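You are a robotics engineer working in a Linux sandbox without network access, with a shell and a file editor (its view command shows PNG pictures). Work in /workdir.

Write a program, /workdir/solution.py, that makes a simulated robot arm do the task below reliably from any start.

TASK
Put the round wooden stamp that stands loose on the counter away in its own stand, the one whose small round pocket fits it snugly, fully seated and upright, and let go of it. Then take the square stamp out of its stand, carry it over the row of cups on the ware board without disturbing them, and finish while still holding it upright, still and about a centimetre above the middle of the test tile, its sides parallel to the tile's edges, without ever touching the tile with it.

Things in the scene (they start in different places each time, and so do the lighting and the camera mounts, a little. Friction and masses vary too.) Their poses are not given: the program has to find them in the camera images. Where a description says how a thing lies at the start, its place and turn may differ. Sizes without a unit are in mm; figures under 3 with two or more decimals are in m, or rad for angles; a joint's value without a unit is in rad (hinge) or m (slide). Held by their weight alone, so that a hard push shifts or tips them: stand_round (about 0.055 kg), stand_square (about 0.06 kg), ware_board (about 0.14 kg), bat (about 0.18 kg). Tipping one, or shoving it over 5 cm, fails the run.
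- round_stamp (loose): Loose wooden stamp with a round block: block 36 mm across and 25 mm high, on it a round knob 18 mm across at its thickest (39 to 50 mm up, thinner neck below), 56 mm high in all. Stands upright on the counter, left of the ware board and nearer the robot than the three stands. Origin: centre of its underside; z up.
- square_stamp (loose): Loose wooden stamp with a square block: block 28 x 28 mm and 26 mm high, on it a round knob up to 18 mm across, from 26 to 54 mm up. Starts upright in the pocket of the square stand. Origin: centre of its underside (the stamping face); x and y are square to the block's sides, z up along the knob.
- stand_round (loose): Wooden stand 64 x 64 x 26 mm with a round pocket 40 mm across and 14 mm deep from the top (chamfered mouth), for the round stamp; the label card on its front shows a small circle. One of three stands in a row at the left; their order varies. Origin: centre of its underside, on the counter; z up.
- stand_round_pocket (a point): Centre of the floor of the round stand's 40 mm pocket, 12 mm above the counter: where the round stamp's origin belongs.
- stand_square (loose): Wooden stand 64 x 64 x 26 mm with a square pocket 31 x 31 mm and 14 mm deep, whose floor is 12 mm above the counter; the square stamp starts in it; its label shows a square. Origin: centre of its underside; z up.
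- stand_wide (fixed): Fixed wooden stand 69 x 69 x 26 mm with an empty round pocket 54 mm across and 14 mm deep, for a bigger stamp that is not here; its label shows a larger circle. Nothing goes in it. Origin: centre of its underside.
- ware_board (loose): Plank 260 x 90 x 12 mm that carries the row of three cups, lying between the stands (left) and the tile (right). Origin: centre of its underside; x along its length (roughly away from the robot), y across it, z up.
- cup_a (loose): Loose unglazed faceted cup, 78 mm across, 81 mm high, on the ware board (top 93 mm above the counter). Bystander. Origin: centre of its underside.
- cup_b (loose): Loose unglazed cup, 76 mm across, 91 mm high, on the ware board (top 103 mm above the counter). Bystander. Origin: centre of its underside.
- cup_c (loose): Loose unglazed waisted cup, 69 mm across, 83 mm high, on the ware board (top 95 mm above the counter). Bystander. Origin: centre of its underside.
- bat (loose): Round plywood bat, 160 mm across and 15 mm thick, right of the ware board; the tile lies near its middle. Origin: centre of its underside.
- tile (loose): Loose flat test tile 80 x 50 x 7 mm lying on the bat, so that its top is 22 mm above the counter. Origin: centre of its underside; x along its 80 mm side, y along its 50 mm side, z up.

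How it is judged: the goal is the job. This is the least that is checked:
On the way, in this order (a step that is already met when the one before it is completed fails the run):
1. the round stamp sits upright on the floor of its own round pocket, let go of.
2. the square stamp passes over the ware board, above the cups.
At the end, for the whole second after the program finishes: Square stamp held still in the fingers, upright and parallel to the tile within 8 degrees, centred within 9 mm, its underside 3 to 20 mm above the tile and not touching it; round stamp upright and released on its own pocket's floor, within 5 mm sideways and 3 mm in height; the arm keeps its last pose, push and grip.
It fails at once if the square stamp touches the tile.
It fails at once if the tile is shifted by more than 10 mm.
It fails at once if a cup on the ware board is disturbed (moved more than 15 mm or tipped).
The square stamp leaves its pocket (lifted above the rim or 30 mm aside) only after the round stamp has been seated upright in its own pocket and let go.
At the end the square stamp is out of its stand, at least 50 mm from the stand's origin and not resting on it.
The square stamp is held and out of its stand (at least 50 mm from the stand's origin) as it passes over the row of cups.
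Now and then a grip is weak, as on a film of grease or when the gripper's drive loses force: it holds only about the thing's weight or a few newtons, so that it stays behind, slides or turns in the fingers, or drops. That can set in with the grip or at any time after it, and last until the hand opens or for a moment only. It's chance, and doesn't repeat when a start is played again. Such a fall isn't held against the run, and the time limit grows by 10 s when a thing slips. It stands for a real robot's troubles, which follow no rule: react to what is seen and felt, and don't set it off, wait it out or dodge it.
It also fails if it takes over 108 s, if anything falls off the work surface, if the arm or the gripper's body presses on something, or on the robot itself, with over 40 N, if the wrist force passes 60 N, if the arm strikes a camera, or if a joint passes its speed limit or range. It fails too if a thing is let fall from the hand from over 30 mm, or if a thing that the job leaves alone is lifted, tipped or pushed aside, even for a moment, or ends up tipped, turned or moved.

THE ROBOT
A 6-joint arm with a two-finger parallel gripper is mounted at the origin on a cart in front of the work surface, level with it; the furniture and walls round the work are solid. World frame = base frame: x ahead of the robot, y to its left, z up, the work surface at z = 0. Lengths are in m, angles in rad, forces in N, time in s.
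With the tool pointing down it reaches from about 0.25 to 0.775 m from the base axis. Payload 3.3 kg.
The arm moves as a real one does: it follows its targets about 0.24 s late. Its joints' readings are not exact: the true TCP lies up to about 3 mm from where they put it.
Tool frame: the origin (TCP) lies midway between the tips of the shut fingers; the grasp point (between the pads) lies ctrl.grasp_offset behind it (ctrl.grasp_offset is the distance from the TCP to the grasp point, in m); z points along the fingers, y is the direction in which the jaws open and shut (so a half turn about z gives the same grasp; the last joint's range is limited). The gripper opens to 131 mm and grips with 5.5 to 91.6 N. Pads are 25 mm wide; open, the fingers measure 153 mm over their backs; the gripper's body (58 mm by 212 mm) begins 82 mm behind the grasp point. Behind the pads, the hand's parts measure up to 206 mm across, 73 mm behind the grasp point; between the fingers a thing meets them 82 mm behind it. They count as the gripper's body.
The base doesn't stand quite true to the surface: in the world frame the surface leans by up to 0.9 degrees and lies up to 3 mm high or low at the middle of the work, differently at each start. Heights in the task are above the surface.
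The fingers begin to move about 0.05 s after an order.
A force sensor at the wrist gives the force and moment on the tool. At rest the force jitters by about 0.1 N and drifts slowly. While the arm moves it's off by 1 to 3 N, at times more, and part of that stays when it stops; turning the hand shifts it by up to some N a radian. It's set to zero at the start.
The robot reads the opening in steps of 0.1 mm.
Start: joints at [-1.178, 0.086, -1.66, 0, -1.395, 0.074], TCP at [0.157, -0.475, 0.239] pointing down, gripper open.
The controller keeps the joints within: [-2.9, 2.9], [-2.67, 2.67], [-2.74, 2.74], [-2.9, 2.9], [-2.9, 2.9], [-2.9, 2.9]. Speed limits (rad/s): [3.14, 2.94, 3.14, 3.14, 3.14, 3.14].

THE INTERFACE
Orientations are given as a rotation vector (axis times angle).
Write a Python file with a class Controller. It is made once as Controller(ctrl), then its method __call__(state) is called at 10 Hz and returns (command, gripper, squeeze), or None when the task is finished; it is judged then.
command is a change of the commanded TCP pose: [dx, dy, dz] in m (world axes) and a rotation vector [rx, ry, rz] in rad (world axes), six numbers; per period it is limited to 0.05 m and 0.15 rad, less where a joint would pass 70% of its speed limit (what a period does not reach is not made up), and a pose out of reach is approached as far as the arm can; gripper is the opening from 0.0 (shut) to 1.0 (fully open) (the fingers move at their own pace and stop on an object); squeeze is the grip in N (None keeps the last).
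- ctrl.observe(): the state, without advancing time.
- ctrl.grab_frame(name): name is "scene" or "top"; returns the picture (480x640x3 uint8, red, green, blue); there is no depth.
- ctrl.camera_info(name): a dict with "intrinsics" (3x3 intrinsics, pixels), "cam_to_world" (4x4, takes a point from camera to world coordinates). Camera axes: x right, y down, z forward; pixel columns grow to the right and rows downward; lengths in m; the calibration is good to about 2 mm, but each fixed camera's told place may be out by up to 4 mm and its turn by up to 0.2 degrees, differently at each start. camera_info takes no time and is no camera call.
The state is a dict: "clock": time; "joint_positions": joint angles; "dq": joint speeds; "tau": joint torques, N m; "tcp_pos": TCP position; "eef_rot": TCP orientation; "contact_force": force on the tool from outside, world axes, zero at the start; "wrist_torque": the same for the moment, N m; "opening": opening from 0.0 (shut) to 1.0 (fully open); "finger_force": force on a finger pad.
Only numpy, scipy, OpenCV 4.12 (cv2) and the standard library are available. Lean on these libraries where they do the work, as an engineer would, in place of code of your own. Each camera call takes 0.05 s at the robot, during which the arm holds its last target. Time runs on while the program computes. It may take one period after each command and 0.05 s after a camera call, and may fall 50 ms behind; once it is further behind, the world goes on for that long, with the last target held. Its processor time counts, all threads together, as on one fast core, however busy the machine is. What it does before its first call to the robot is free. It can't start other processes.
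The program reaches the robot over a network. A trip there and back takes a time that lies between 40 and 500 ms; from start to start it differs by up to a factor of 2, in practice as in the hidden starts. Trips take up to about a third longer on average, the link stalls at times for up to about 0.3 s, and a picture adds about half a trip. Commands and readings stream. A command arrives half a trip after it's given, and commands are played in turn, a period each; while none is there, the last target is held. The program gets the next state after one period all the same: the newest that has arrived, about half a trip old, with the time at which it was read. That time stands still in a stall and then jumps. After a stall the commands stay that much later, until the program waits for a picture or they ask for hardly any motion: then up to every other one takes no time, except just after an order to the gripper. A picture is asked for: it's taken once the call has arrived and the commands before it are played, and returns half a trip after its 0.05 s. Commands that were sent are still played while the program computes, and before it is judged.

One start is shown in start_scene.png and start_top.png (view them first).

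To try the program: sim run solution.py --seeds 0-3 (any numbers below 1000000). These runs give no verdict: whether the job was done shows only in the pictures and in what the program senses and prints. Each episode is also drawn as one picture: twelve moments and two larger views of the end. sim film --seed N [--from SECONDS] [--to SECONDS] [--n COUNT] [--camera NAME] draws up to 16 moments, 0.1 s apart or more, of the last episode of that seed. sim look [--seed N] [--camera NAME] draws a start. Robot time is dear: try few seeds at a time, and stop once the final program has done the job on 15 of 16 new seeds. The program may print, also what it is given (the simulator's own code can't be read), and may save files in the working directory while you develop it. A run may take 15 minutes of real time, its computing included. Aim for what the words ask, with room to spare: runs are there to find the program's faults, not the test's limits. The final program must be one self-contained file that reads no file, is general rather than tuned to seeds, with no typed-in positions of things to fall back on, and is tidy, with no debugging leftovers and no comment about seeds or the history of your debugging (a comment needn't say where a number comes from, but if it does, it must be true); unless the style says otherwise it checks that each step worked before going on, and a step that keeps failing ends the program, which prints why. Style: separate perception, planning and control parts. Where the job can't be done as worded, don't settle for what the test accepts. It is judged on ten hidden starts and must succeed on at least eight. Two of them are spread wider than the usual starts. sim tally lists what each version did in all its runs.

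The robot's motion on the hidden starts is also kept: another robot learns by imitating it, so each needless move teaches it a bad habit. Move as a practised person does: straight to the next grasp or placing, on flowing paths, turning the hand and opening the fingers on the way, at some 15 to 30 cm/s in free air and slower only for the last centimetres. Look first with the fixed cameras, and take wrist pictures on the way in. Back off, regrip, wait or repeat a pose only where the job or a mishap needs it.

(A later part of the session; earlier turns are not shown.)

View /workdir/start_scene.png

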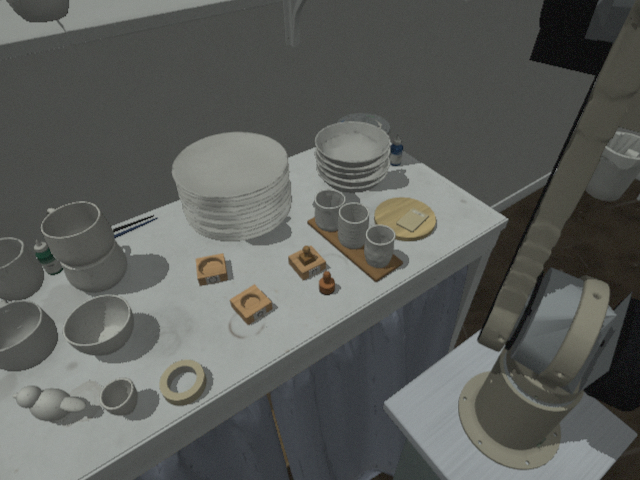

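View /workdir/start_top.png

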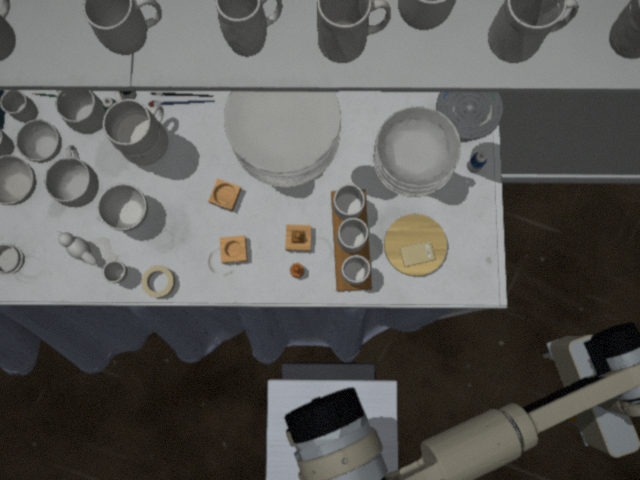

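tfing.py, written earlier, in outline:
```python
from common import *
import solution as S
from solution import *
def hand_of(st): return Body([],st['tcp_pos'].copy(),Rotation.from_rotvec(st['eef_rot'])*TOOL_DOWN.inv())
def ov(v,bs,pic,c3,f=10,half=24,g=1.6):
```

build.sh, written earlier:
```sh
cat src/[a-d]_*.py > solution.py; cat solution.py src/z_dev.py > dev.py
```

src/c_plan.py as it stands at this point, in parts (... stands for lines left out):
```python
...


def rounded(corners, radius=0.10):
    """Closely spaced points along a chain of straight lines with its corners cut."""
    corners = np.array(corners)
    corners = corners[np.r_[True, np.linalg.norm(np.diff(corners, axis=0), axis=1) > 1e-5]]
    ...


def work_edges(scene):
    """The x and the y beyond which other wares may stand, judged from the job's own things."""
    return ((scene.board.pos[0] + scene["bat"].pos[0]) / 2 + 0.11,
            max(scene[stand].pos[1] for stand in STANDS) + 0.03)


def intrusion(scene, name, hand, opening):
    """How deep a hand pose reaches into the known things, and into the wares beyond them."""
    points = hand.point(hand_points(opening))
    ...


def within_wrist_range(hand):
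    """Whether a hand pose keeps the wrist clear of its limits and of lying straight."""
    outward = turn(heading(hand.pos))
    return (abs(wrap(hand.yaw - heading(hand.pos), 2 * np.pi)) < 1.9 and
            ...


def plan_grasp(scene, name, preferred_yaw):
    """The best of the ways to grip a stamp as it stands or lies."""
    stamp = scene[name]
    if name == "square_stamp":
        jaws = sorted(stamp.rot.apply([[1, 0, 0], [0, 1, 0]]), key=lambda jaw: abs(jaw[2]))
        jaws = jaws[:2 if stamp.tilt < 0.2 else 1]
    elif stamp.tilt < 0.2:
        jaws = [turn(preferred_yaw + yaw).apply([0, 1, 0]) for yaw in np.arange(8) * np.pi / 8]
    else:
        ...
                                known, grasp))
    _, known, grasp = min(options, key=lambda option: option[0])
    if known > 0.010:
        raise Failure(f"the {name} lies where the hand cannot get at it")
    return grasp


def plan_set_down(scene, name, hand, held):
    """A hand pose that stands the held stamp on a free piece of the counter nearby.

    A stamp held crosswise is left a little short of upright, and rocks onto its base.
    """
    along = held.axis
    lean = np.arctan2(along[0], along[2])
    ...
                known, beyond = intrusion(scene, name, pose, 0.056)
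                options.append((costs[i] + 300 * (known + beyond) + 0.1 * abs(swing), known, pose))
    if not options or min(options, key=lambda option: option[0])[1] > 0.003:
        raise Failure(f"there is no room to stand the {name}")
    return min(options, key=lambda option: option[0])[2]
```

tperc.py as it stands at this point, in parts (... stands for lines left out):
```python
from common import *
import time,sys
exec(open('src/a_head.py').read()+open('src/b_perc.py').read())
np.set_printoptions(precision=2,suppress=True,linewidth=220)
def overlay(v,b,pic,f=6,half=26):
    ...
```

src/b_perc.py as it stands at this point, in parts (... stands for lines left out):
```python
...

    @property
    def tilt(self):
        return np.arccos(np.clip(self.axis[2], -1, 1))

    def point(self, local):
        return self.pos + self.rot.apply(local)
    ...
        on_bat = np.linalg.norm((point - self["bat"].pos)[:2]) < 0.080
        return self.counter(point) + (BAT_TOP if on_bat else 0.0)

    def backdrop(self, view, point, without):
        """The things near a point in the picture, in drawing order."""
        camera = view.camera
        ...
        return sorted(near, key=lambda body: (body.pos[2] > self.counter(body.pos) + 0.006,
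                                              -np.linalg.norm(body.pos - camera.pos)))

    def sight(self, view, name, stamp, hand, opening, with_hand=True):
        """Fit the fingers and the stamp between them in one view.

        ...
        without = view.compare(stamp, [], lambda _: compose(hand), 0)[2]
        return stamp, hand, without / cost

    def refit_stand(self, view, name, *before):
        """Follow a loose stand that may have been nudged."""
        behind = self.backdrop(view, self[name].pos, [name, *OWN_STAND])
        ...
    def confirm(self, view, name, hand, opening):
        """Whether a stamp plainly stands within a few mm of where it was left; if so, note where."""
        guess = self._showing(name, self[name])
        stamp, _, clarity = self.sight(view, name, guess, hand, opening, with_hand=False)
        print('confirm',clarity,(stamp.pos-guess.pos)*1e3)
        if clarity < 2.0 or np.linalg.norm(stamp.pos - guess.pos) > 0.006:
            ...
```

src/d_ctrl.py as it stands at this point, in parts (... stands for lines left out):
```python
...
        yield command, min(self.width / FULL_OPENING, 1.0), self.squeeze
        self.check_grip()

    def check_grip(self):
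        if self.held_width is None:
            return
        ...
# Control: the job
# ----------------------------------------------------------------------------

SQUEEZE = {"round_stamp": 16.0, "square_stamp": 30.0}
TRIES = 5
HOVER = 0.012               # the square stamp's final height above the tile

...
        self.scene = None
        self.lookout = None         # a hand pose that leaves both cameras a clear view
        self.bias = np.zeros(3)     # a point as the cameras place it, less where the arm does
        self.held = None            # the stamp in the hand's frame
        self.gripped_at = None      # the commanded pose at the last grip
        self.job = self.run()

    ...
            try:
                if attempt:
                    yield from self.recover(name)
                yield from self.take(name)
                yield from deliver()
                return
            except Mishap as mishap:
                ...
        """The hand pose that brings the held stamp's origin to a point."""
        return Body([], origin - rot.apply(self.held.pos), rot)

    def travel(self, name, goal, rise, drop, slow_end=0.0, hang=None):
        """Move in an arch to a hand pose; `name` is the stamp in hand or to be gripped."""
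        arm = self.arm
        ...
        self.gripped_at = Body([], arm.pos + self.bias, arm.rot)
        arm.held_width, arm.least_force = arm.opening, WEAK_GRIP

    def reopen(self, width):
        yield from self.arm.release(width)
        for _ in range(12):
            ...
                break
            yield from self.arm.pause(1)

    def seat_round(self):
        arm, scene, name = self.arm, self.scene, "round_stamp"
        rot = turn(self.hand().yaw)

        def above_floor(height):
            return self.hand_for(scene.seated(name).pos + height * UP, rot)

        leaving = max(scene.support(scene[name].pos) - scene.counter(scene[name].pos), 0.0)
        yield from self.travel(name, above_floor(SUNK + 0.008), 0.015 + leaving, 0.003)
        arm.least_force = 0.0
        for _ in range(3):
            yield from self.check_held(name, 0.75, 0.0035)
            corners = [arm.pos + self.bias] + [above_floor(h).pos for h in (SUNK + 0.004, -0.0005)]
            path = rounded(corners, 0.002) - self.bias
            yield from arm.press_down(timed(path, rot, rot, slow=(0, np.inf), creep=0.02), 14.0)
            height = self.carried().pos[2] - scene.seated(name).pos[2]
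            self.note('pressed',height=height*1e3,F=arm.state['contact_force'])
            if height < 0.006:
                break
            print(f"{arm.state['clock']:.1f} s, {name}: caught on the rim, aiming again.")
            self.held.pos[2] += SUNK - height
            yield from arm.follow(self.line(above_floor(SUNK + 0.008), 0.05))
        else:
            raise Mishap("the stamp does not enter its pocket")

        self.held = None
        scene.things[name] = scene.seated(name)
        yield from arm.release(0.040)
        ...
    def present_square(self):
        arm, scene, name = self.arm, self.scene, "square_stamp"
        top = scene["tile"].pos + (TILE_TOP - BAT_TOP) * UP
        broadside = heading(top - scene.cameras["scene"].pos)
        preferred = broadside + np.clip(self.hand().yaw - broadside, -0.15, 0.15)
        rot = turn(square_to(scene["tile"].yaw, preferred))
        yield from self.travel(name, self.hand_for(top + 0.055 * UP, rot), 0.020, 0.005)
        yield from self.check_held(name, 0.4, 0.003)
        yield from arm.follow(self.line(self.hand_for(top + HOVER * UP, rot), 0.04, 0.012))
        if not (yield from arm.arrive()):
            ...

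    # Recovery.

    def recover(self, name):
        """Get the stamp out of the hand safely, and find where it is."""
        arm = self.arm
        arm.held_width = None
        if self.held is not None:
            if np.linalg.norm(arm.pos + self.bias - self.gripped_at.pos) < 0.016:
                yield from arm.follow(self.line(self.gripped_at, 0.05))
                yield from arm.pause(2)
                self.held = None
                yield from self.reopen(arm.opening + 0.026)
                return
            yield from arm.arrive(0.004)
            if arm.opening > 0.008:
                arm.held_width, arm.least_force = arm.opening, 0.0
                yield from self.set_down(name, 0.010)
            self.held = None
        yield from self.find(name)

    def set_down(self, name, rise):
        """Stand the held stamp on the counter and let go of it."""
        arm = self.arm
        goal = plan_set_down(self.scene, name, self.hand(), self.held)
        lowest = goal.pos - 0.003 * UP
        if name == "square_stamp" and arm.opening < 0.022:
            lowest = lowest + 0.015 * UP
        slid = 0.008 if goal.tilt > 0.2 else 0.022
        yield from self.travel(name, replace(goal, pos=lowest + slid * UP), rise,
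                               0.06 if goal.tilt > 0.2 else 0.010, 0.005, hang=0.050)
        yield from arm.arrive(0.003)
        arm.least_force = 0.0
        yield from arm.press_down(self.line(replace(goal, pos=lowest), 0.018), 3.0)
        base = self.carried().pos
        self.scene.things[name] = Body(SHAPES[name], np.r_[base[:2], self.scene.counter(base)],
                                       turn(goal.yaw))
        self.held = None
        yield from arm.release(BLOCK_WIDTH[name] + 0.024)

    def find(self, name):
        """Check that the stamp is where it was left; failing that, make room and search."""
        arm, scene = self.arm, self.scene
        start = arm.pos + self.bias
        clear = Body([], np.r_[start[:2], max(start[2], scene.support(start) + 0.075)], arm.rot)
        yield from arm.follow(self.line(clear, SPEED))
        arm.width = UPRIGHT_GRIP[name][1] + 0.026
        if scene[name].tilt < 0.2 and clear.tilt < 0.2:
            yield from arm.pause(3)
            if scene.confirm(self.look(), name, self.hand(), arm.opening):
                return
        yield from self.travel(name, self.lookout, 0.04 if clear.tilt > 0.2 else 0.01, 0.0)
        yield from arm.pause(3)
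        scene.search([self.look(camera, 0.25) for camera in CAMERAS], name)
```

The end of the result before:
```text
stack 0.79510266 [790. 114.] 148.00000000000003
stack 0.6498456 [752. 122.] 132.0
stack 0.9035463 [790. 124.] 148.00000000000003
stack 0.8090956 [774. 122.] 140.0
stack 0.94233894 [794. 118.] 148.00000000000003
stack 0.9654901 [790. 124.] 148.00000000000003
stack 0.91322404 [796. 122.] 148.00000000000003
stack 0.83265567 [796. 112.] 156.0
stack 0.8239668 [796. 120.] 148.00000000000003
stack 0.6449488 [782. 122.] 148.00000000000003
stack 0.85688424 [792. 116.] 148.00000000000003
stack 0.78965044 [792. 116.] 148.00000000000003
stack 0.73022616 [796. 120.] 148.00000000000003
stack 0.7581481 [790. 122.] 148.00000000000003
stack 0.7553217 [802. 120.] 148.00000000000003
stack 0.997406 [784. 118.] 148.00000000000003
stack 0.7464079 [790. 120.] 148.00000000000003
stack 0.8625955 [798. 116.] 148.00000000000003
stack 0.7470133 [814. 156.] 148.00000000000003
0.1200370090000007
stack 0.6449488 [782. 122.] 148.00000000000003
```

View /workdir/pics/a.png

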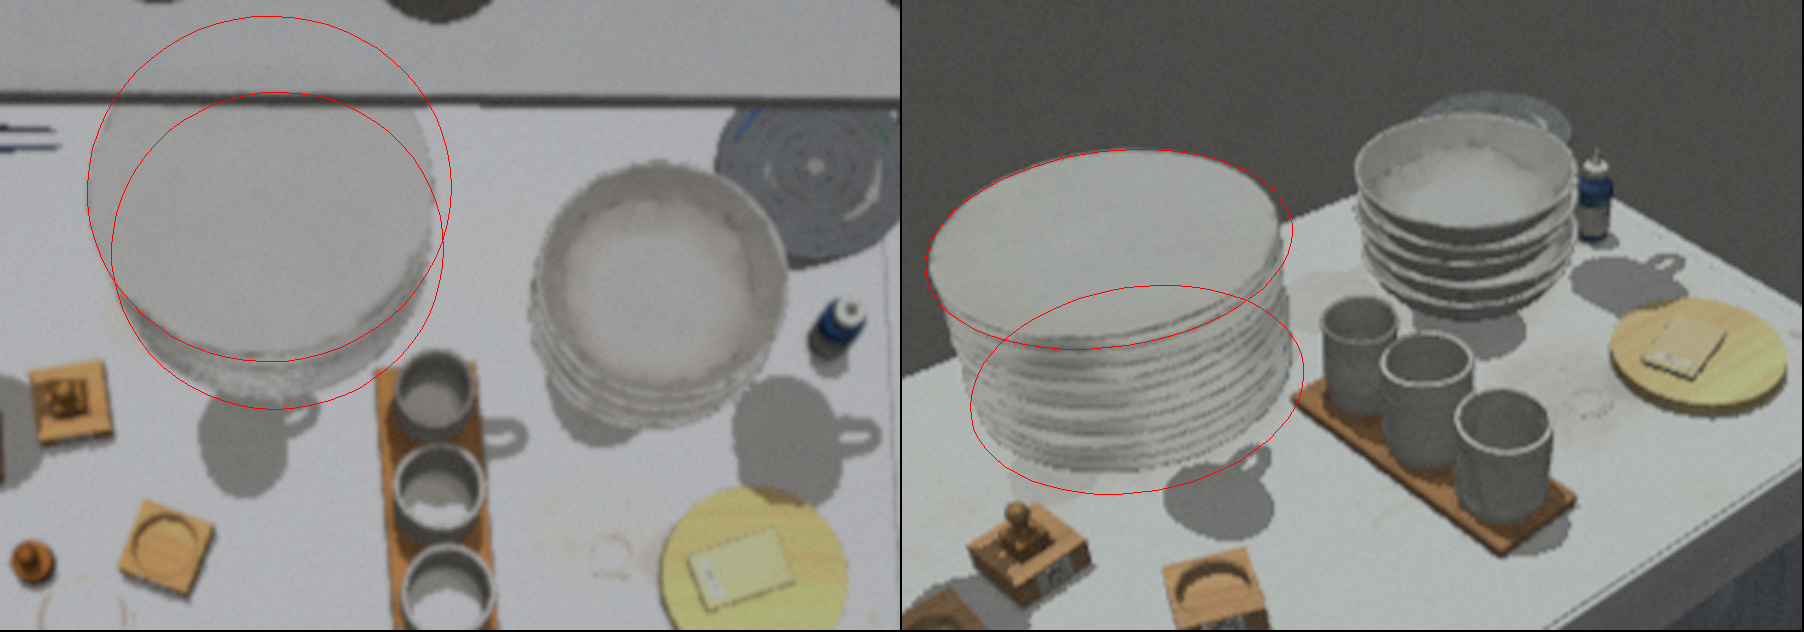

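```bash
cd /workdir; sed -i "/print('stack'/d" src/b_perc.py; cat > src/c_plan.py <<'E'
# ----------------------------------------------------------------------------
# Planning: room for the hand
# ----------------------------------------------------------------------------

WARES_BEHIND = 0.17         # height allowed for the stacks behind the work
WARES_BESIDE = 0.08         # and for the bowls to its left


def obstacles(scene, without):
    """The job's things as upright cylinders: rows of x, y, radius, top."""
    sizes = {"round_stamp": (0.018, 0.056), "square_stamp": (0.020, 0.054),
             "bat": (0.080, BAT_TOP), "tile": (0.047, TILE_TOP - BAT_TOP),
             **dict.fromkeys(STANDS, (0.045, STAND_TOP))}
    rows = [[*body.pos[:2], sizes[name][0], body.pos[2] + sizes[name][1]]
            for name, body in scene.things.items() if name != without]
    for along in np.linspace(-0.09, 0.09, 7):
        centre = scene.board.point([along, 0, 0])
        rows.append([*centre[:2], 0.050, scene.counter(centre) + CUP_TOP + 0.006])
    return np.array(rows)


def plate_stack(scene):
    """The stack of plates, with a margin, in the same form; empty if none was seen."""
    if scene.stack is None:
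        return np.empty((0, 4))
    return np.array([[*scene.stack[:2], scene.stack[2] + 0.010, WARES_BEHIND]])


def work_edges(scene):
    """The x and the y beyond which other wares may stand, judged from the job's own things."""
    return ((scene.board.pos[0] + scene["bat"].pos[0]) / 2 + 0.11,
            max(scene[stand].pos[1] for stand in STANDS) + 0.03)


def finger_points(opening):
    return np.array([[x, side * y, z] for x in (-0.0125, 0.0125) for side in (-1, 1)
                     for y in (opening / 2, opening / 2 + 0.009) for z in (0.0, 0.03, 0.06)])


# Points on the gripper's housing and on the wrist, in the hand's frame.
HOUSING_POINTS = np.vstack([np.mgrid[-0.029:0.029:2j, -0.106:0.106:9j, 0.086:0.165:3j]
                            .reshape(3, -1).T,
                            circle(0.045, 0.21, 10), circle(0.05, 0.26, 10), circle(0.10, 0.31, 10)])


def depth_in(blocks, points):
    """How deep the deepest of the points lies in the blocks; 0 if all are outside."""
    sideways = blocks[:, 2] - np.linalg.norm(points[:, None, :2] - blocks[:, :2], axis=2)
    return np.minimum(sideways, blocks[:, 3] - points[:, 2:]).max(initial=0.0)


def intrusion(scene, name, hand, opening):
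    """How deep a hand pose reaches into the job's things, the plates, and unknown ground."""
    points = hand.point(np.vstack([finger_points(opening), HOUSING_POINTS]))
    blocks = obstacles(scene, name)
    blocks = blocks[np.linalg.norm(blocks[:, :2] - hand.pos[:2], axis=1) > 0.03]
    far, left = work_edges(scene)
    behind = np.minimum(points[:, 0] - far, WARES_BEHIND - points[:, 2])
    beside = np.minimum(points[:, 1] - left, WARES_BESIDE - points[:, 2])
    return np.array([depth_in(blocks, points), depth_in(plate_stack(scene), points),
                     max(behind.max(), beside.max(), 0.0)])


def within_wrist_range(hand):
    """Whether a hand pose keeps the wrist clear of its limits and of lying straight."""
    outward = heading(hand.pos)
    return (abs(wrap(hand.yaw - outward, 2 * np.pi)) < 2.2 and
            hand.axis @ turn(outward).apply([1, 0, 0]) > -0.3)


# ----------------------------------------------------------------------------
# Planning: grasps and placings
# ----------------------------------------------------------------------------

# The fingertips' height on an upright stamp, and the width gripped: the round stamp
# is held by its knob, the square one by the top of its block, which squares it to the jaws.
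UPRIGHT_GRIP = {"round_stamp": (0.032, 0.018), "square_stamp": (0.0165, 0.028)}


@dataclass
class Grasp:
    hand: Body
    width: float        # of the part that is gripped
    crosswise: bool     # whether the stamp must first be stood up and gripped anew

    @property
    def opening(self):
        return self.width + (0.020 if self.crosswise else 0.026)


def pitched(yaw, pitch):
    return turn(yaw) * Rotation.from_rotvec([0, pitch, 0])


def seating_yaw(scene):
    """The hand's yaw at the round pocket: broadside to the scene camera, room allowing."""
    tips = scene.seated("round_stamp").point(UPRIGHT_GRIP["round_stamp"][0] * UP)
    broadside = heading(tips - scene.cameras["scene"].pos)

    def cost(yaw):
        depths = intrusion(scene, "round_stamp", Body([], tips, turn(yaw)), 0.040)
        return depths @ [300, 300, 5] + abs(yaw - broadside)

    return min(broadside + np.linspace(-1.0, 1.0, 21), key=cost)


def presenting_yaw(scene, current):
    """The hand's yaw at the tile: square to it, and so that the camera sees between the fingers."""
    tile = scene["tile"]
    broadside = heading(tile.pos - scene.cameras["scene"].pos)
    preferred = broadside + np.clip(current - broadside, -0.15, 0.15)
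    return preferred + wrap(tile.yaw - preferred, np.pi / 2)


def plan_grasp(scene, name, preferred_yaw):
    """The best of the ways to grip a stamp as it stands or lies."""
    stamp = scene[name]
    if name == "square_stamp":
        jaws = sorted(stamp.rot.apply([[1, 0, 0], [0, 1, 0]]), key=lambda jaw: abs(jaw[2]))
        jaws = jaws[:1 if stamp.tilt else 2]
    elif stamp.tilt:
        jaws = [np.cross(UP, stamp.axis)]
    else:
        jaws = [turn(preferred_yaw + yaw).apply([0, 1, 0]) for yaw in np.arange(10) * np.pi / 10]

    options = []
    for yaw in [heading(side * jaw) - np.pi / 2 for jaw in jaws for side in (1, -1)]:
        along = turn(-yaw).apply(stamp.axis)
        lean = np.arctan2(along[0], along[2])
        for pitch in set(np.sign(lean) * np.minimum(abs(lean), [0.6, 0.45, 0.3, 0.15, 0.0])):
            rot = pitched(yaw, pitch)
            if abs(lean - pitch) < 0.05:
                height, width = UPRIGHT_GRIP[name]
                grasp = Grasp(Body([], stamp.point(height * UP), rot), width, False)
            else:
                tips = stamp.point(0.018 * UP) - rot.apply(0.004 * UP)
                tips[2] = max(tips[2], scene.support(tips) + 0.004 + 0.0125 * abs(np.sin(pitch)))
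                grasp = Grasp(Body([], tips, rot), BLOCK_WIDTH[name], True)
            if within_wrist_range(grasp.hand):
                depths = intrusion(scene, name, grasp.hand, grasp.opening)
                cost = (depths @ [300, 300, 5] + 3 * abs(lean - pitch)
                        + abs(wrap(yaw - preferred_yaw, 2 * np.pi)) / 3)
                options.append((cost, depths, grasp))
    _, depths, grasp = min(options, key=lambda option: option[0])
    if depths[0] > 0.012 or depths[1] > 0.030:
        raise Failure(f"the {name} lies where the hand cannot get at it")
    return grasp


def plan_set_down(scene, name, hand, held):
    """A hand pose that stands the held stamp on a free piece of the counter nearby.

    A stamp held crosswise is left a little short of upright, and rocks onto its base.
    """
    lean = np.arctan2(held.axis[0], held.axis[2])
    pitch = -np.sign(lean) * max(abs(lean) - 0.3, 0.0)
    edge = BLOCK_WIDTH[name] / 2 * abs(np.sin(lean + pitch))
    blocks = obstacles(scene, name)
    far, left = work_edges(scene)
    spots = np.mgrid[far - 0.185:far - 0.04:0.012, scene["bat"].pos[1]:left - 0.02:0.012]
    spots = spots.reshape(2, -1).T
    room = (np.linalg.norm(spots[:, None] - blocks[:, :2], axis=2) - blocks[:, 2]).min(axis=1)
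    costs = 4 * np.linalg.norm(spots - hand.pos[:2], axis=1) - 20 * np.minimum(room, 0.040)
    ranked = [i for i in np.argsort(costs) if room[i] > 0.025]
    options = []
    for i in ranked[:10] + ranked[10::12]:
        base = np.r_[spots[i], scene.counter(spots[i]) + edge]
        for swing in np.arange(-5, 7) * np.pi / 6 if pitch else (0, -0.5, 0.5, -1, 1):
            rot = pitched(hand.yaw + swing, pitch)
            pose = Body([], base - rot.apply(held.pos), rot)
            if within_wrist_range(pose):
                depth = intrusion(scene, name, pose, 0.056).sum()
                options.append((costs[i] + 300 * depth + 0.1 * abs(swing), depth, pose))
    _, depth, pose = min(options, key=lambda option: option[0], default=(0, np.inf, None))
    if depth > 0.005:
        raise Failure(f"there is no room to stand the {name}")
    return pose


# ----------------------------------------------------------------------------
# Planning: paths
# ----------------------------------------------------------------------------

PERIOD = 0.1
SPEED = 0.28
ACCELERATION = 0.6
TURN_RATE = 1.1
CLEARANCE = 0.016
HAND_RADIUS = 0.036         # of the fingers, part open, with a stamp between them


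def arc_lengths(points):
    return np.r_[0, np.cumsum(np.linalg.norm(np.diff(points, axis=0), axis=1))]


def respaced(points, spacing=0.001):
    along = arc_lengths(points)
    even = np.linspace(0, along[-1], max(int(along[-1] / spacing), 10))
    return np.column_stack([np.interp(even, along, column) for column in points.T])


def rounded(corners, radius=0.10):
    """Closely spaced points along a chain of straight lines with its corners cut."""
    corners = np.array(corners)
    corners = corners[np.r_[True, np.linalg.norm(np.diff(corners, axis=0), axis=1) > 1e-5]]
    u = np.linspace(0, 1, 40)[:, None]
    pieces = [corners[:1]]
    for i in range(1, len(corners) - 1):
        ends = []
        for j in (i - 1, i + 1):
            leg = corners[j] - corners[i]
            share = 1.0 if j in (0, len(corners) - 1) else 0.5
            ends.append(corners[i] + leg * min(share, radius / np.linalg.norm(leg)))
        pieces.append((1 - u) ** 2 * ends[0] + 2 * u * (1 - u) * corners[i] + u ** 2 * ends[1])
    return respaced(np.vstack(pieces + [corners[-1:]]))


class Path:
    """Evenly spaced points, with a turn made smoothly between two steady ends."""

    def __init__(self, points, start_rot, goal_rot, steady=(0.0, 0.0)):
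        self.points, self.along = points, arc_lengths(points)
        self.start_rot = start_rot
        self.swing = (goal_rot * start_rot.inv()).as_rotvec()
        span = max(self.along[-1] - sum(steady), 1e-6)
        share = np.clip((self.along - steady[0]) / span, 0, 1)
        self.turned = share ** 2 * (3 - 2 * share)

    def rot(self, turned):
        return Rotation.from_rotvec(self.swing * turned) * self.start_rot

    def poses(self, slow=(0.0, 0.0), creep=0.05):
        """One pose a period; below the speed `creep` for the lengths `slow` at the two ends."""
        along, spacing = self.along, self.along[1]
        if along[-1] < 1e-4:
            return [(self.points[-1], self.rot(1.0))]
        bend = np.linalg.norm(np.gradient(np.gradient(self.points, axis=0), axis=0), axis=1)
        twist = np.gradient(self.turned) * np.linalg.norm(self.swing)
        speed = np.minimum(spacing * np.sqrt(2 * ACCELERATION / (bend + 1e-12)),
                           spacing * TURN_RATE / (twist + 1e-12))
        ends = (along < slow[0]) | (along > along[-1] - slow[1])
        speed = np.minimum(speed, np.where(ends, creep, SPEED))
        speed[[0, -1]] = 0
        gain = 2 * ACCELERATION * along
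        squared = np.minimum(np.minimum.accumulate(speed ** 2 - gain) + gain,
                             np.minimum.accumulate((speed ** 2 + gain)[::-1])[::-1] - gain)
        speed = np.sqrt(np.maximum(squared, 0))
        times = np.r_[0, np.cumsum(2 * spacing / (speed[1:] + speed[:-1]))]

        ticks = np.linspace(0, times[-1], int(np.ceil(times[-1] / PERIOD)) + 1)[1:]
        positions = np.column_stack([np.interp(ticks, times, column) for column in self.points.T])
        return list(zip(positions, map(self.rot, np.interp(ticks, times, self.turned))))


def board_crossing(board, start, goal):
    """Where to pass over the cups between two points, as a list; empty if they are on one side."""
    a, b = board.rot.inv().apply([start - board.pos, goal - board.pos])
    if a[1] * b[1] > 0 or abs(a[1]) < 0.03:
        return []
    along = a[0] + (b[0] - a[0]) * a[1] / (a[1] - b[1])
    return [board.point([np.clip(along, -0.07, 0.07), 0, 0])]


def arch(scene, name, start, goal, rise, drop, hang):
    """The lowest flowing path between two hand poses that clears everything but `name`.

    It leaves straight up for `rise` and arrives straight down for `drop`.  A load
    reaching `hang` below the fingertips is taken over the cups, never round them.
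    """
    blocks = obstacles(scene, name)
    tall = np.vstack([blocks, plate_stack(scene)])
    via = board_crossing(scene.board, start.pos, goal.pos) if hang else []
    first, last = start.pos + rise * UP, goal.pos + drop * UP
    distance = np.linalg.norm((goal.pos - start.pos)[:2])
    lowest = max(last[2] + min(0.1 * distance, 0.06), first[2] + 0.005 if rise else 0.0)
    for top in np.arange(lowest + 0.003, 0.32, 0.006):
        over = ([start.pos] if top > first[2] else []) + via + [goal.pos]
        middle = rounded([first] + [np.r_[point[:2], top] for point in over] + [last])
        path = Path(respaced(np.vstack([start.pos, middle, goal.pos])), start.rot, goal.rot,
                    (rise, drop))
        points = path.points
        between = np.flatnonzero(np.minimum(*(np.linalg.norm(points[:, :2] - end.pos[:2], axis=1)
                                              for end in (start, goal))) > 0.012)
        if depth_in(blocks + [0, 0, HAND_RADIUS, CLEARANCE + hang], points[between]):
            continue
        if not any(depth_in(tall, points[i] + path.rot(path.turned[i]).apply(HOUSING_POINTS))
                   for i in between[::15]):
            return path
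    raise Failure("there is no clear path")


E
python3 - <<'E'
s=open('src/b_perc.py').read()
s=s.replace('''        return np.arccos(np.clip(self.axis[2], -1, 1))
''','''        """The angle from upright, or 0 where that is too small to matter."""
        angle = np.arccos(np.clip(self.axis[2], -1, 1))
        return angle if angle > 0.2 else 0.0
''').replace("if stamp.tilt < 0.2:","if not stamp.tilt:")
a=s.index("    def sight(");b=s.index("    def refit_stand")
s=s[:a]+'''    def sight(self, view, name, stamp, hand, opening, slides=(0.0,)):
        """Fit the fingers and a stamp near them in one view, trying it at several heights.

        One view gives no depth, so the stamp is then fitted at the best of those heights,
        and the hand only across the line of sight.  Returns both, and how much better
        the picture is explained with the stamp than without.
        """
        backdrop = self.backdrop(view, stamp.pos, [name])
        pads, far, near = hand_parts(opening, hand.rot.inv().apply(view.camera.pos - hand.pos))
        sideways = np.r_[view.camera.across(hand.pos)[0], 0, 0, 0][None] * 0.001

        def compose(hand, *stamps):
            return backdrop + [replace(hand, shape=far), *stamps, replace(hand, shape=near)]

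        def with_stamp(pose):
            return compose(hand, pose)

        hand = replace(hand, shape=pads)
        hand, _ = fit(hand, sideways, [(view, lambda pose: compose(pose, stamp))], (2, 1.5, 1))
        region = replace(stamp, shape=cylinder(0.022, -max(slides), 0.056 - min(slides)))
        stamp = min((replace(stamp, pos=stamp.pos - slide * UP) for slide in slides),
                    key=lambda pose: view.compare(pose, [], with_stamp, 1, region)[2])
        stamp, _ = fit(stamp, SLIDE, [(view, with_stamp)], (1.5, 1.5, 1))
        hand, _ = fit(hand, sideways, [(view, lambda pose: compose(pose, stamp))], (0, 0))
        stamp, cost = fit(stamp, SLIDE, [(view, with_stamp)], (0.7, 0, 0))
        return stamp, hand, view.compare(stamp, [], lambda _: compose(hand), 0)[2] / cost

'''+s[b:]
s=s.replace(", opening, with_hand=False)",", opening)")
open('src/b_perc.py','w').write(s)

s=open('src/d_ctrl.py').read()
s=s.replace('"square_stamp": 30.0}\nTRIES = 5','"square_stamp": 20.0}\nGENTLE_SQUEEZE = 10.0       # lets a stamp slide in the fingers if it touches down early\nTRIES = 8')
s=s.replace('''                yield from self.take(name)
                yield from deliver()''','''                if self.held is None:
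                    yield from self.take(name)
                yield from deliver()''')
a=s.index("    def travel(");b=s.index("    def reopen")
s=s[:a]+'''    def in_arm_frame(self, poses):
        return [(pos - self.bias, rot) for pos, rot in poses]

    def commanded(self):
        return Body([], self.arm.pos + self.bias, self.arm.rot)

    def travel(self, name, goal, rise, drop, slow_end=0.0):
        """Move in an arch to a hand pose; `name` is the stamp in hand or to be gripped."""
        hang = 0.0
        if self.held is not None:
            hang = 0.030 if self.held.tilt else -self.held.pos[2]
        path = arch(self.scene, name, self.commanded(), goal, rise, drop, hang)
        slow = (min(rise, 0.012), slow_end)
        yield from self.arm.follow(self.in_arm_frame(path.poses(slow)))

    def line(self, goal, speed, slow_end=np.inf, via=()):
        """Poses straight to a hand pose, keeping below `speed` for the last `slow_end`."""
        start = self.commanded()
        path = Path(rounded([start.pos, *via, goal.pos], 0.002), start.rot, goal.rot)
        return self.in_arm_frame(path.poses((0.0, slow_end), speed))

    def lift_needed(self):
        """How far the held stamp must rise before it may move sideways."""
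        origin = self.commanded().point(self.held.pos)
        return max(self.scene.rim(origin) + 0.012 - origin[2], 0.0)

    def check_held(self, name, level_share, level_limit):
        """Look at the held stamp and correct where it and the hand are taken to be.

        The picture cannot tell further away from higher up: `level_share` of such an
        offset, up to `level_limit`, counts as distance and the rest as height.
        """
        yield from self.arm.pause(3)
        view = self.look()
        hand, expected = self.hand(), self.carried()
        stamp, fingers, clarity = self.scene.sight(view, name, expected, hand, self.arm.opening,
                                                   (-0.010, -0.005, 0.0, 0.005, 0.010, 0.015))
        stamp.pos = view.camera.at_height(view.camera.project(stamp.pos), expected.pos[2])
        across, along = view.camera.across(expected.pos)
        further = (stamp.pos - expected.pos) @ along
        self.note('held',seen=(stamp,fingers),clarity=clarity,along=further*1e3,across=(stamp.pos-expected.pos)@across*1e3,fingers=(fingers.pos-hand.pos)@across*1e3,h=self.held.pos*1e3)
        if clarity < 1.5 or np.linalg.norm(fingers.pos - hand.pos) > 0.012:
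            raise Mishap("the stamp does not show in the fingers as it should")
        self.bias = self.bias + fingers.pos - hand.pos
        sight = expected.pos - view.camera.pos
        level = np.clip(level_share * further, -level_limit, level_limit)
        origin = stamp.pos - sight * (further - level) / (sight @ along)
        self.held.pos = hand.rot.inv().apply(origin - fingers.pos)

    # The steps.

    def take(self, name):
        """Grip a stamp upright, standing it up first if it has fallen over."""
        yaw = seating_yaw(self.scene) if name == "round_stamp" else -0.3
        grasp = plan_grasp(self.scene, name, yaw)
        yield from self.pick(name, grasp)
        if grasp.crosswise:
            yield from self.set_down(name, 0.06)
            yield from self.find(name)
            grasp = plan_grasp(self.scene, name, yaw)
            if grasp.crosswise:
                raise Mishap("the stamp did not stay standing")
            yield from self.pick(name, grasp)

    def pick(self, name, grasp):
        arm, stamp, start = self.arm, self.scene[name], self.commanded()
        arm.width = grasp.opening
        turning = (grasp.hand.rot * start.rot.inv()).magnitude()
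        if np.linalg.norm((start.pos - grasp.hand.pos)[:2]) < 0.008 and turning < 0.2:
            yield from arm.follow(self.line(grasp.hand, 0.05, 0.008))
        else:
            rise = max(self.scene.support(start.pos) + 0.062 - start.pos[2], 0.0)
            drop = 0.080 if grasp.crosswise else stamp.pos[2] + 0.060 - grasp.hand.pos[2]
            yield from self.travel(name, grasp.hand, rise, drop, 0.008)
        yield from arm.pause(2)
        for _ in range(4):
            firm = yield from arm.grip(SQUEEZE[name])
            self.note('grip',firm=firm,w=arm.opening*1e3,f=arm.finger_force,F=arm.state['contact_force'],err=(self.hand().pos-grasp.hand.pos)*1e3)
            if abs(arm.opening - grasp.width) > 0.004:
                yield from arm.release(grasp.opening)
                raise Mishap("the fingers missed their place on the stamp")
            if firm:
                break
            print(f"{arm.state['clock']:.1f} s, {name}: weak grip, gripping again.")
            yield from self.reopen(grasp.opening)
        else:
            raise Mishap("the grip stays weak")
        hand = self.hand()
        origin = hand.rot.inv().apply(stamp.pos - hand.pos) * [1, 0, 1]
        rot = hand.rot.inv() * stamp.rot if grasp.crosswise else Rotation.identity()
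        self.held = Body(SHAPES[name], origin, rot)
        self.gripped_at = self.commanded()
        arm.watch_grip(WEAK_GRIP)

'''+s[b:]
a=s.index("    def seat_round");b=s.index("        self.held = None\n        scene.things[name] = scene.seated")
s=s[:a]+'''    def seat_round(self):
        arm, scene, name = self.arm, self.scene, "round_stamp"
        rot = turn(seating_yaw(scene))

        def above_floor(height):
            return self.hand_for(scene.seated(name).pos + height * UP, rot)

        yield from self.travel(name, above_floor(SUNK + 0.010), self.lift_needed(), 0.003)
        arm.watch_grip(0.0)
        for _ in range(3):
            yield from self.check_held(name, 0.75, 0.0035)
            descent = self.line(above_floor(-0.0005), 0.02, via=[above_floor(SUNK + 0.005).pos])
            yield from arm.press_down(descent, 14.0)
            height = self.carried().pos[2] - scene.seated(name).pos[2]
            self.note('pressed',height=height*1e3,F=arm.state['contact_force'])
            if height < 0.007:
                break
            print(f"{arm.state['clock']:.1f} s, {name}: caught on the rim, aiming again.")
            self.held.pos[2] += SUNK - height
            yield from arm.follow(self.line(above_floor(SUNK + 0.010), 0.05))
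        else:
            raise Mishap("the stamp does not enter its pocket")

'''+s[b:]
a=s.index("        broadside = heading(top");b=s.index("        yield from self.check_held(name, 0.4")
s=s[:a]+'''        rot = turn(presenting_yaw(scene, self.commanded().yaw))
        yield from self.travel(name, self.hand_for(top + 0.055 * UP, rot), self.lift_needed(), 0.005)
'''+s[b:]
a=s.index("    def recover(")
s=s[:a]+'''    def recover(self, name):
        """After a mishap: carry on if that is safe, else put the stamp down and locate it."""
        arm = self.arm
        weakened = 0.0 < arm.least_force and abs(arm.opening - UPRIGHT_GRIP[name][1]) < 0.002
        arm.held_width = None
        if self.held is not None:
            if np.linalg.norm(self.commanded().pos - self.gripped_at.pos) < 0.016:
                self.held = None
                yield from arm.follow(self.line(self.gripped_at, 0.05))
                yield from arm.pause(2)
                yield from self.reopen(arm.opening + 0.026)
                return
            if weakened and name == "round_stamp":
                self.held.pos[2] -= 0.008       # it may have slid; the next look tells how far
                arm.watch_grip(0.0)
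                return
            if not weakened:
                yield from arm.arrive(0.004)
            if arm.opening > 0.008:
                arm.watch_grip(0.0)
                if name == "square_stamp" and arm.opening < 0.022:
                    self.held.pos[2] = -0.034   # caught by its knob
                yield from self.set_down(name, self.lift_needed())
            self.held = None
        yield from self.find(name)

    def set_down(self, name, rise):
        """Stand the held stamp on the counter, feeling for it, and let go."""
        arm = self.arm
        goal = plan_set_down(self.scene, name, self.hand(), self.held)
        early, drop = (0.005, 0.06) if goal.tilt else (0.016, 0.005)
        yield from self.travel(name, replace(goal, pos=goal.pos + early * UP), rise, drop, 0.005)
        arm.watch_grip(0.0)
        arm.squeeze = GENTLE_SQUEEZE
        yield from arm.pause(3)
        yield from arm.press_down(self.line(replace(goal, pos=goal.pos - 0.002 * UP), 0.018), 3.0)
        base = self.carried().pos
        self.scene.things[name] = Body(SHAPES[name], np.r_[base[:2], self.scene.counter(base)],
                                       turn(goal.yaw))
        self.held = None
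        yield from arm.release(arm.opening + 0.026)

    def find(self, name):
        """Check that the stamp is where it was left; failing that, make room and search."""
        arm, scene, start = self.arm, self.scene, self.commanded()
        height = max(start.pos[2], scene.support(start.pos) + 0.070)
        yield from arm.follow(self.line(replace(start, pos=np.r_[start.pos[:2], height]), SPEED))
        arm.width = UPRIGHT_GRIP[name][1] + 0.026
        if not (scene[name].tilt or start.tilt):
            yield from arm.pause(3)
            if scene.confirm(self.look(), name, self.hand(), arm.opening):
                return
        yield from self.travel(name, self.lookout, 0.04 if start.tilt else 0.01, 0.0)
        yield from arm.pause(3)
        scene.search([self.look(camera, 0.25) for camera in CAMERAS], name)
'''
s=s.replace('''    def check_grip(self):''','''    def watch_grip(self, least_force):
        self.held_width, self.least_force = self.opening, least_force

    def check_grip(self):''')
open('src/d_ctrl.py','w').write(s)
s=open('src/b_perc.py').read()
s=s.replace('''    def backdrop(''','''    def rim(self, point):
        """The height of what surrounds a stamp at a point."""
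        if any(np.linalg.norm((point - self[name].pos)[:2]) < 0.050 for name in STANDS):
            return self.counter(point) + STAND_TOP
        on_bat = np.linalg.norm((point - self["bat"].pos)[:2]) < 0.100
        return self.counter(point) + (TILE_TOP if on_bat else 0.0)

    def backdrop(''')
open('src/b_perc.py','w').write(s)
E
sh build.sh; cat > tplan.py <<'E'
from tfing import *
import time
ims=[]
for i in range(18):
    sc=scene_of(load(i));t=time.process_time()
    y=seating_yaw(sc);g=plan_grasp(sc,'round_stamp',y)
    st=Body([],np.array([.157,-.475,.238]),turn(-1.252))
    P=[arch(sc,'round_stamp',st,g.hand,0,.028,0)]
    h=Body([],sc.seated('round_stamp').pos+.057*UP,turn(y))
    P.append(arch(sc,'round_stamp',g.hand,h,.012,.003,.033))
    sc.things['round_stamp']=sc.seated('round_stamp')
    g2=plan_grasp(sc,'square_stamp',-.3)
    P.append(arch(sc,'square_stamp',replace(h,pos=h.pos-.024*UP),g2.hand,.03,.043,0))
    e=Body([],sc['tile'].pos+.08*UP,turn(presenting_yaw(sc,g2.hand.yaw)))
    P.append(arch(sc,'square_stamp',g2.hand,e,.026,.005,.018))
    dt=time.process_time()-t;t=time.process_time()
    sd=plan_set_down(sc,'square_stamp',e,Body([],-.018*UP))
    print(i,'%.2f %.2f'%(dt,time.process_time()-t),np.degrees([g.hand.yaw,y,g2.hand.yaw,e.yaw]).round(),'top',np.array([p.points[:,2].max() for p in P[1:]])*1e3,[len(p.poses((.012,.008))) for p in P],intrusion(sc,'square_stamp',g2.hand,.054)*1e3,'setdown',sd.pos[:2],e.pos[:2])
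    im=np.full((200,720,3),255,np.uint8)
    f=lambda p:np.rint(np.c_[(.45-p[:,1])*780,190-p[:,2]*780]).astype(np.int32)
    for b in obstacles(sc,None): cv2.rectangle(im,*map(tuple,f(np.array([[0,b[1]-b[2],0],[0,b[1]+b[2],b[3]]])).tolist()),(200,200,200),1)
    for p,c in zip(P,((0,0,0),(0,0,255),(0,150,0),(255,0,0))):
        for q in f(np.array([a for a,_ in p.poses((.012,.008))])): cv2.circle(im,tuple(q.tolist()),2,c,-1)
    ims.append(im)
sheet(ims,2,'a.png')
E
OMP_NUM_THREADS=1 python3 tplan.py
```

View /workdir/pics/a.png

```text
0 0.02 0.06 [-15. -15.  -8. -47.] top [ 93.3   95.25 160.49] [35, 15, 17, 36] [ 0.   0.  33.4] setdown [ 0.46 -0.18] [ 0.46 -0.28]
1 0.05 0.13 [-19. -19.  24. -43.] top [ 89.72  92.62 162.26] [38, 14, 19, 38] [0. 0. 8.] setdown [ 0.44 -0.21] [ 0.48 -0.33]
2 0.06 0.10 [-27. -27.  -6. -63.] top [128.75  90.61 147.39] [41, 18, 16, 30] [0. 0. 0.] setdown [ 0.43 -0.19] [ 0.49 -0.28]
3 0.03 0.05 [-14. -14.  16. -63.] top [ 87.17  90.57 162.41] [38, 13, 19, 37] [ 0.    0.   55.14] setdown [ 0.47 -0.18] [ 0.49 -0.3 ]
4 0.02 0.07 [-26. -26.   4. -25.] top [ 92.7   91.93 149.91] [40, 16, 17, 27] [0. 0. 0.] setdown [ 0.54 -0.19] [ 0.48 -0.29]
5 0.02 0.08 [-14. -14.   5.  -5.] top [ 85.76  93.05 149.84] [39, 13, 19, 25] [0. 0. 0.] setdown [ 0.39 -0.12] [ 0.43 -0.21]
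6 0.03 0.06 [-20. -20.  -1.  -5.] top [ 90.81  90.29 153.96] [42, 13, 18, 26] [0. 0. 0.] setdown [ 0.47 -0.13] [ 0.47 -0.27]
7 0.04 0.08 [ -4.  -4.  -2. -74.] top [118.26  93.57 156.15] [37, 18, 17, 33] [0. 0. 0.] setdown [ 0.41 -0.18] [ 0.45 -0.28]
8 0.04 0.10 [-16. -16.   1. -11.] top [ 84.71  91.85 165.15] [40, 13, 17, 36] [0.   0.   6.15] setdown [0.47 0.07] [ 0.48 -0.23]
9 0.04 0.09 [ -8.  -8. -81. -70.] top [ 84.57  88.41 164.38] [41, 13, 23, 34] [ 0.    0.   57.65] setdown [ 0.49 -0.17] [ 0.49 -0.28]
10 0.04 0.07 [ -8.  -8.  -6. -80.] top [ 87.62 101.73 144.05] [40, 13, 22, 27] [0. 0. 0.] setdown [ 0.41 -0.17] [ 0.47 -0.28]
11 0.04 0.11 [-16. -16. -12. -62.] top [ 91.94  91.33 164.62] [38, 16, 17, 38] [0.   0.   7.78] setdown [ 0.42 -0.24] [ 0.49 -0.32]
12 0.04 0.09 [ -9.  -9.  -5. -44.] top [ 93.83  97.49 148.72] [40, 16, 21, 25] [0. 0. 0.] setdown [ 0.43 -0.11] [ 0.43 -0.21]
13 0.04 0.09 [ -9.  -9.  -1. -38.] top [ 91.16  94.29 149.15] [41, 15, 20, 28] [0. 0. 0.] setdown [ 0.42 -0.15] [ 0.49 -0.23]
14 0.04 0.11 [-14. -14.  15. -45.] top [ 93.21  90.43 164.08] [36, 16, 19, 36] [ 0.    0.   55.25] setdown [ 0.44 -0.14] [ 0.5  -0.25]
15 0.04 0.11 [-20. -20.  -6. -16.] top [ 88.12  91.73 156.71] [37, 13, 18, 35] [0.   0.   7.04] setdown [ 0.46 -0.18] [ 0.46 -0.3 ]
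16 0.02 0.04 [ -5.  -5. -61. -65.] top [ 90.78  91.   158.54] [39, 15, 22, 32] [0. 0. 0.] setdown [ 0.41 -0.14] [ 0.49 -0.21]
17 0.02 0.04 [-33. -33. -17. -70.] top [ 96.66  94.72 152.4 ] [38, 17, 19, 30] [ 0.    0.   37.49] setdown [ 0.48 -0.17] [ 0.48 -0.27]
```

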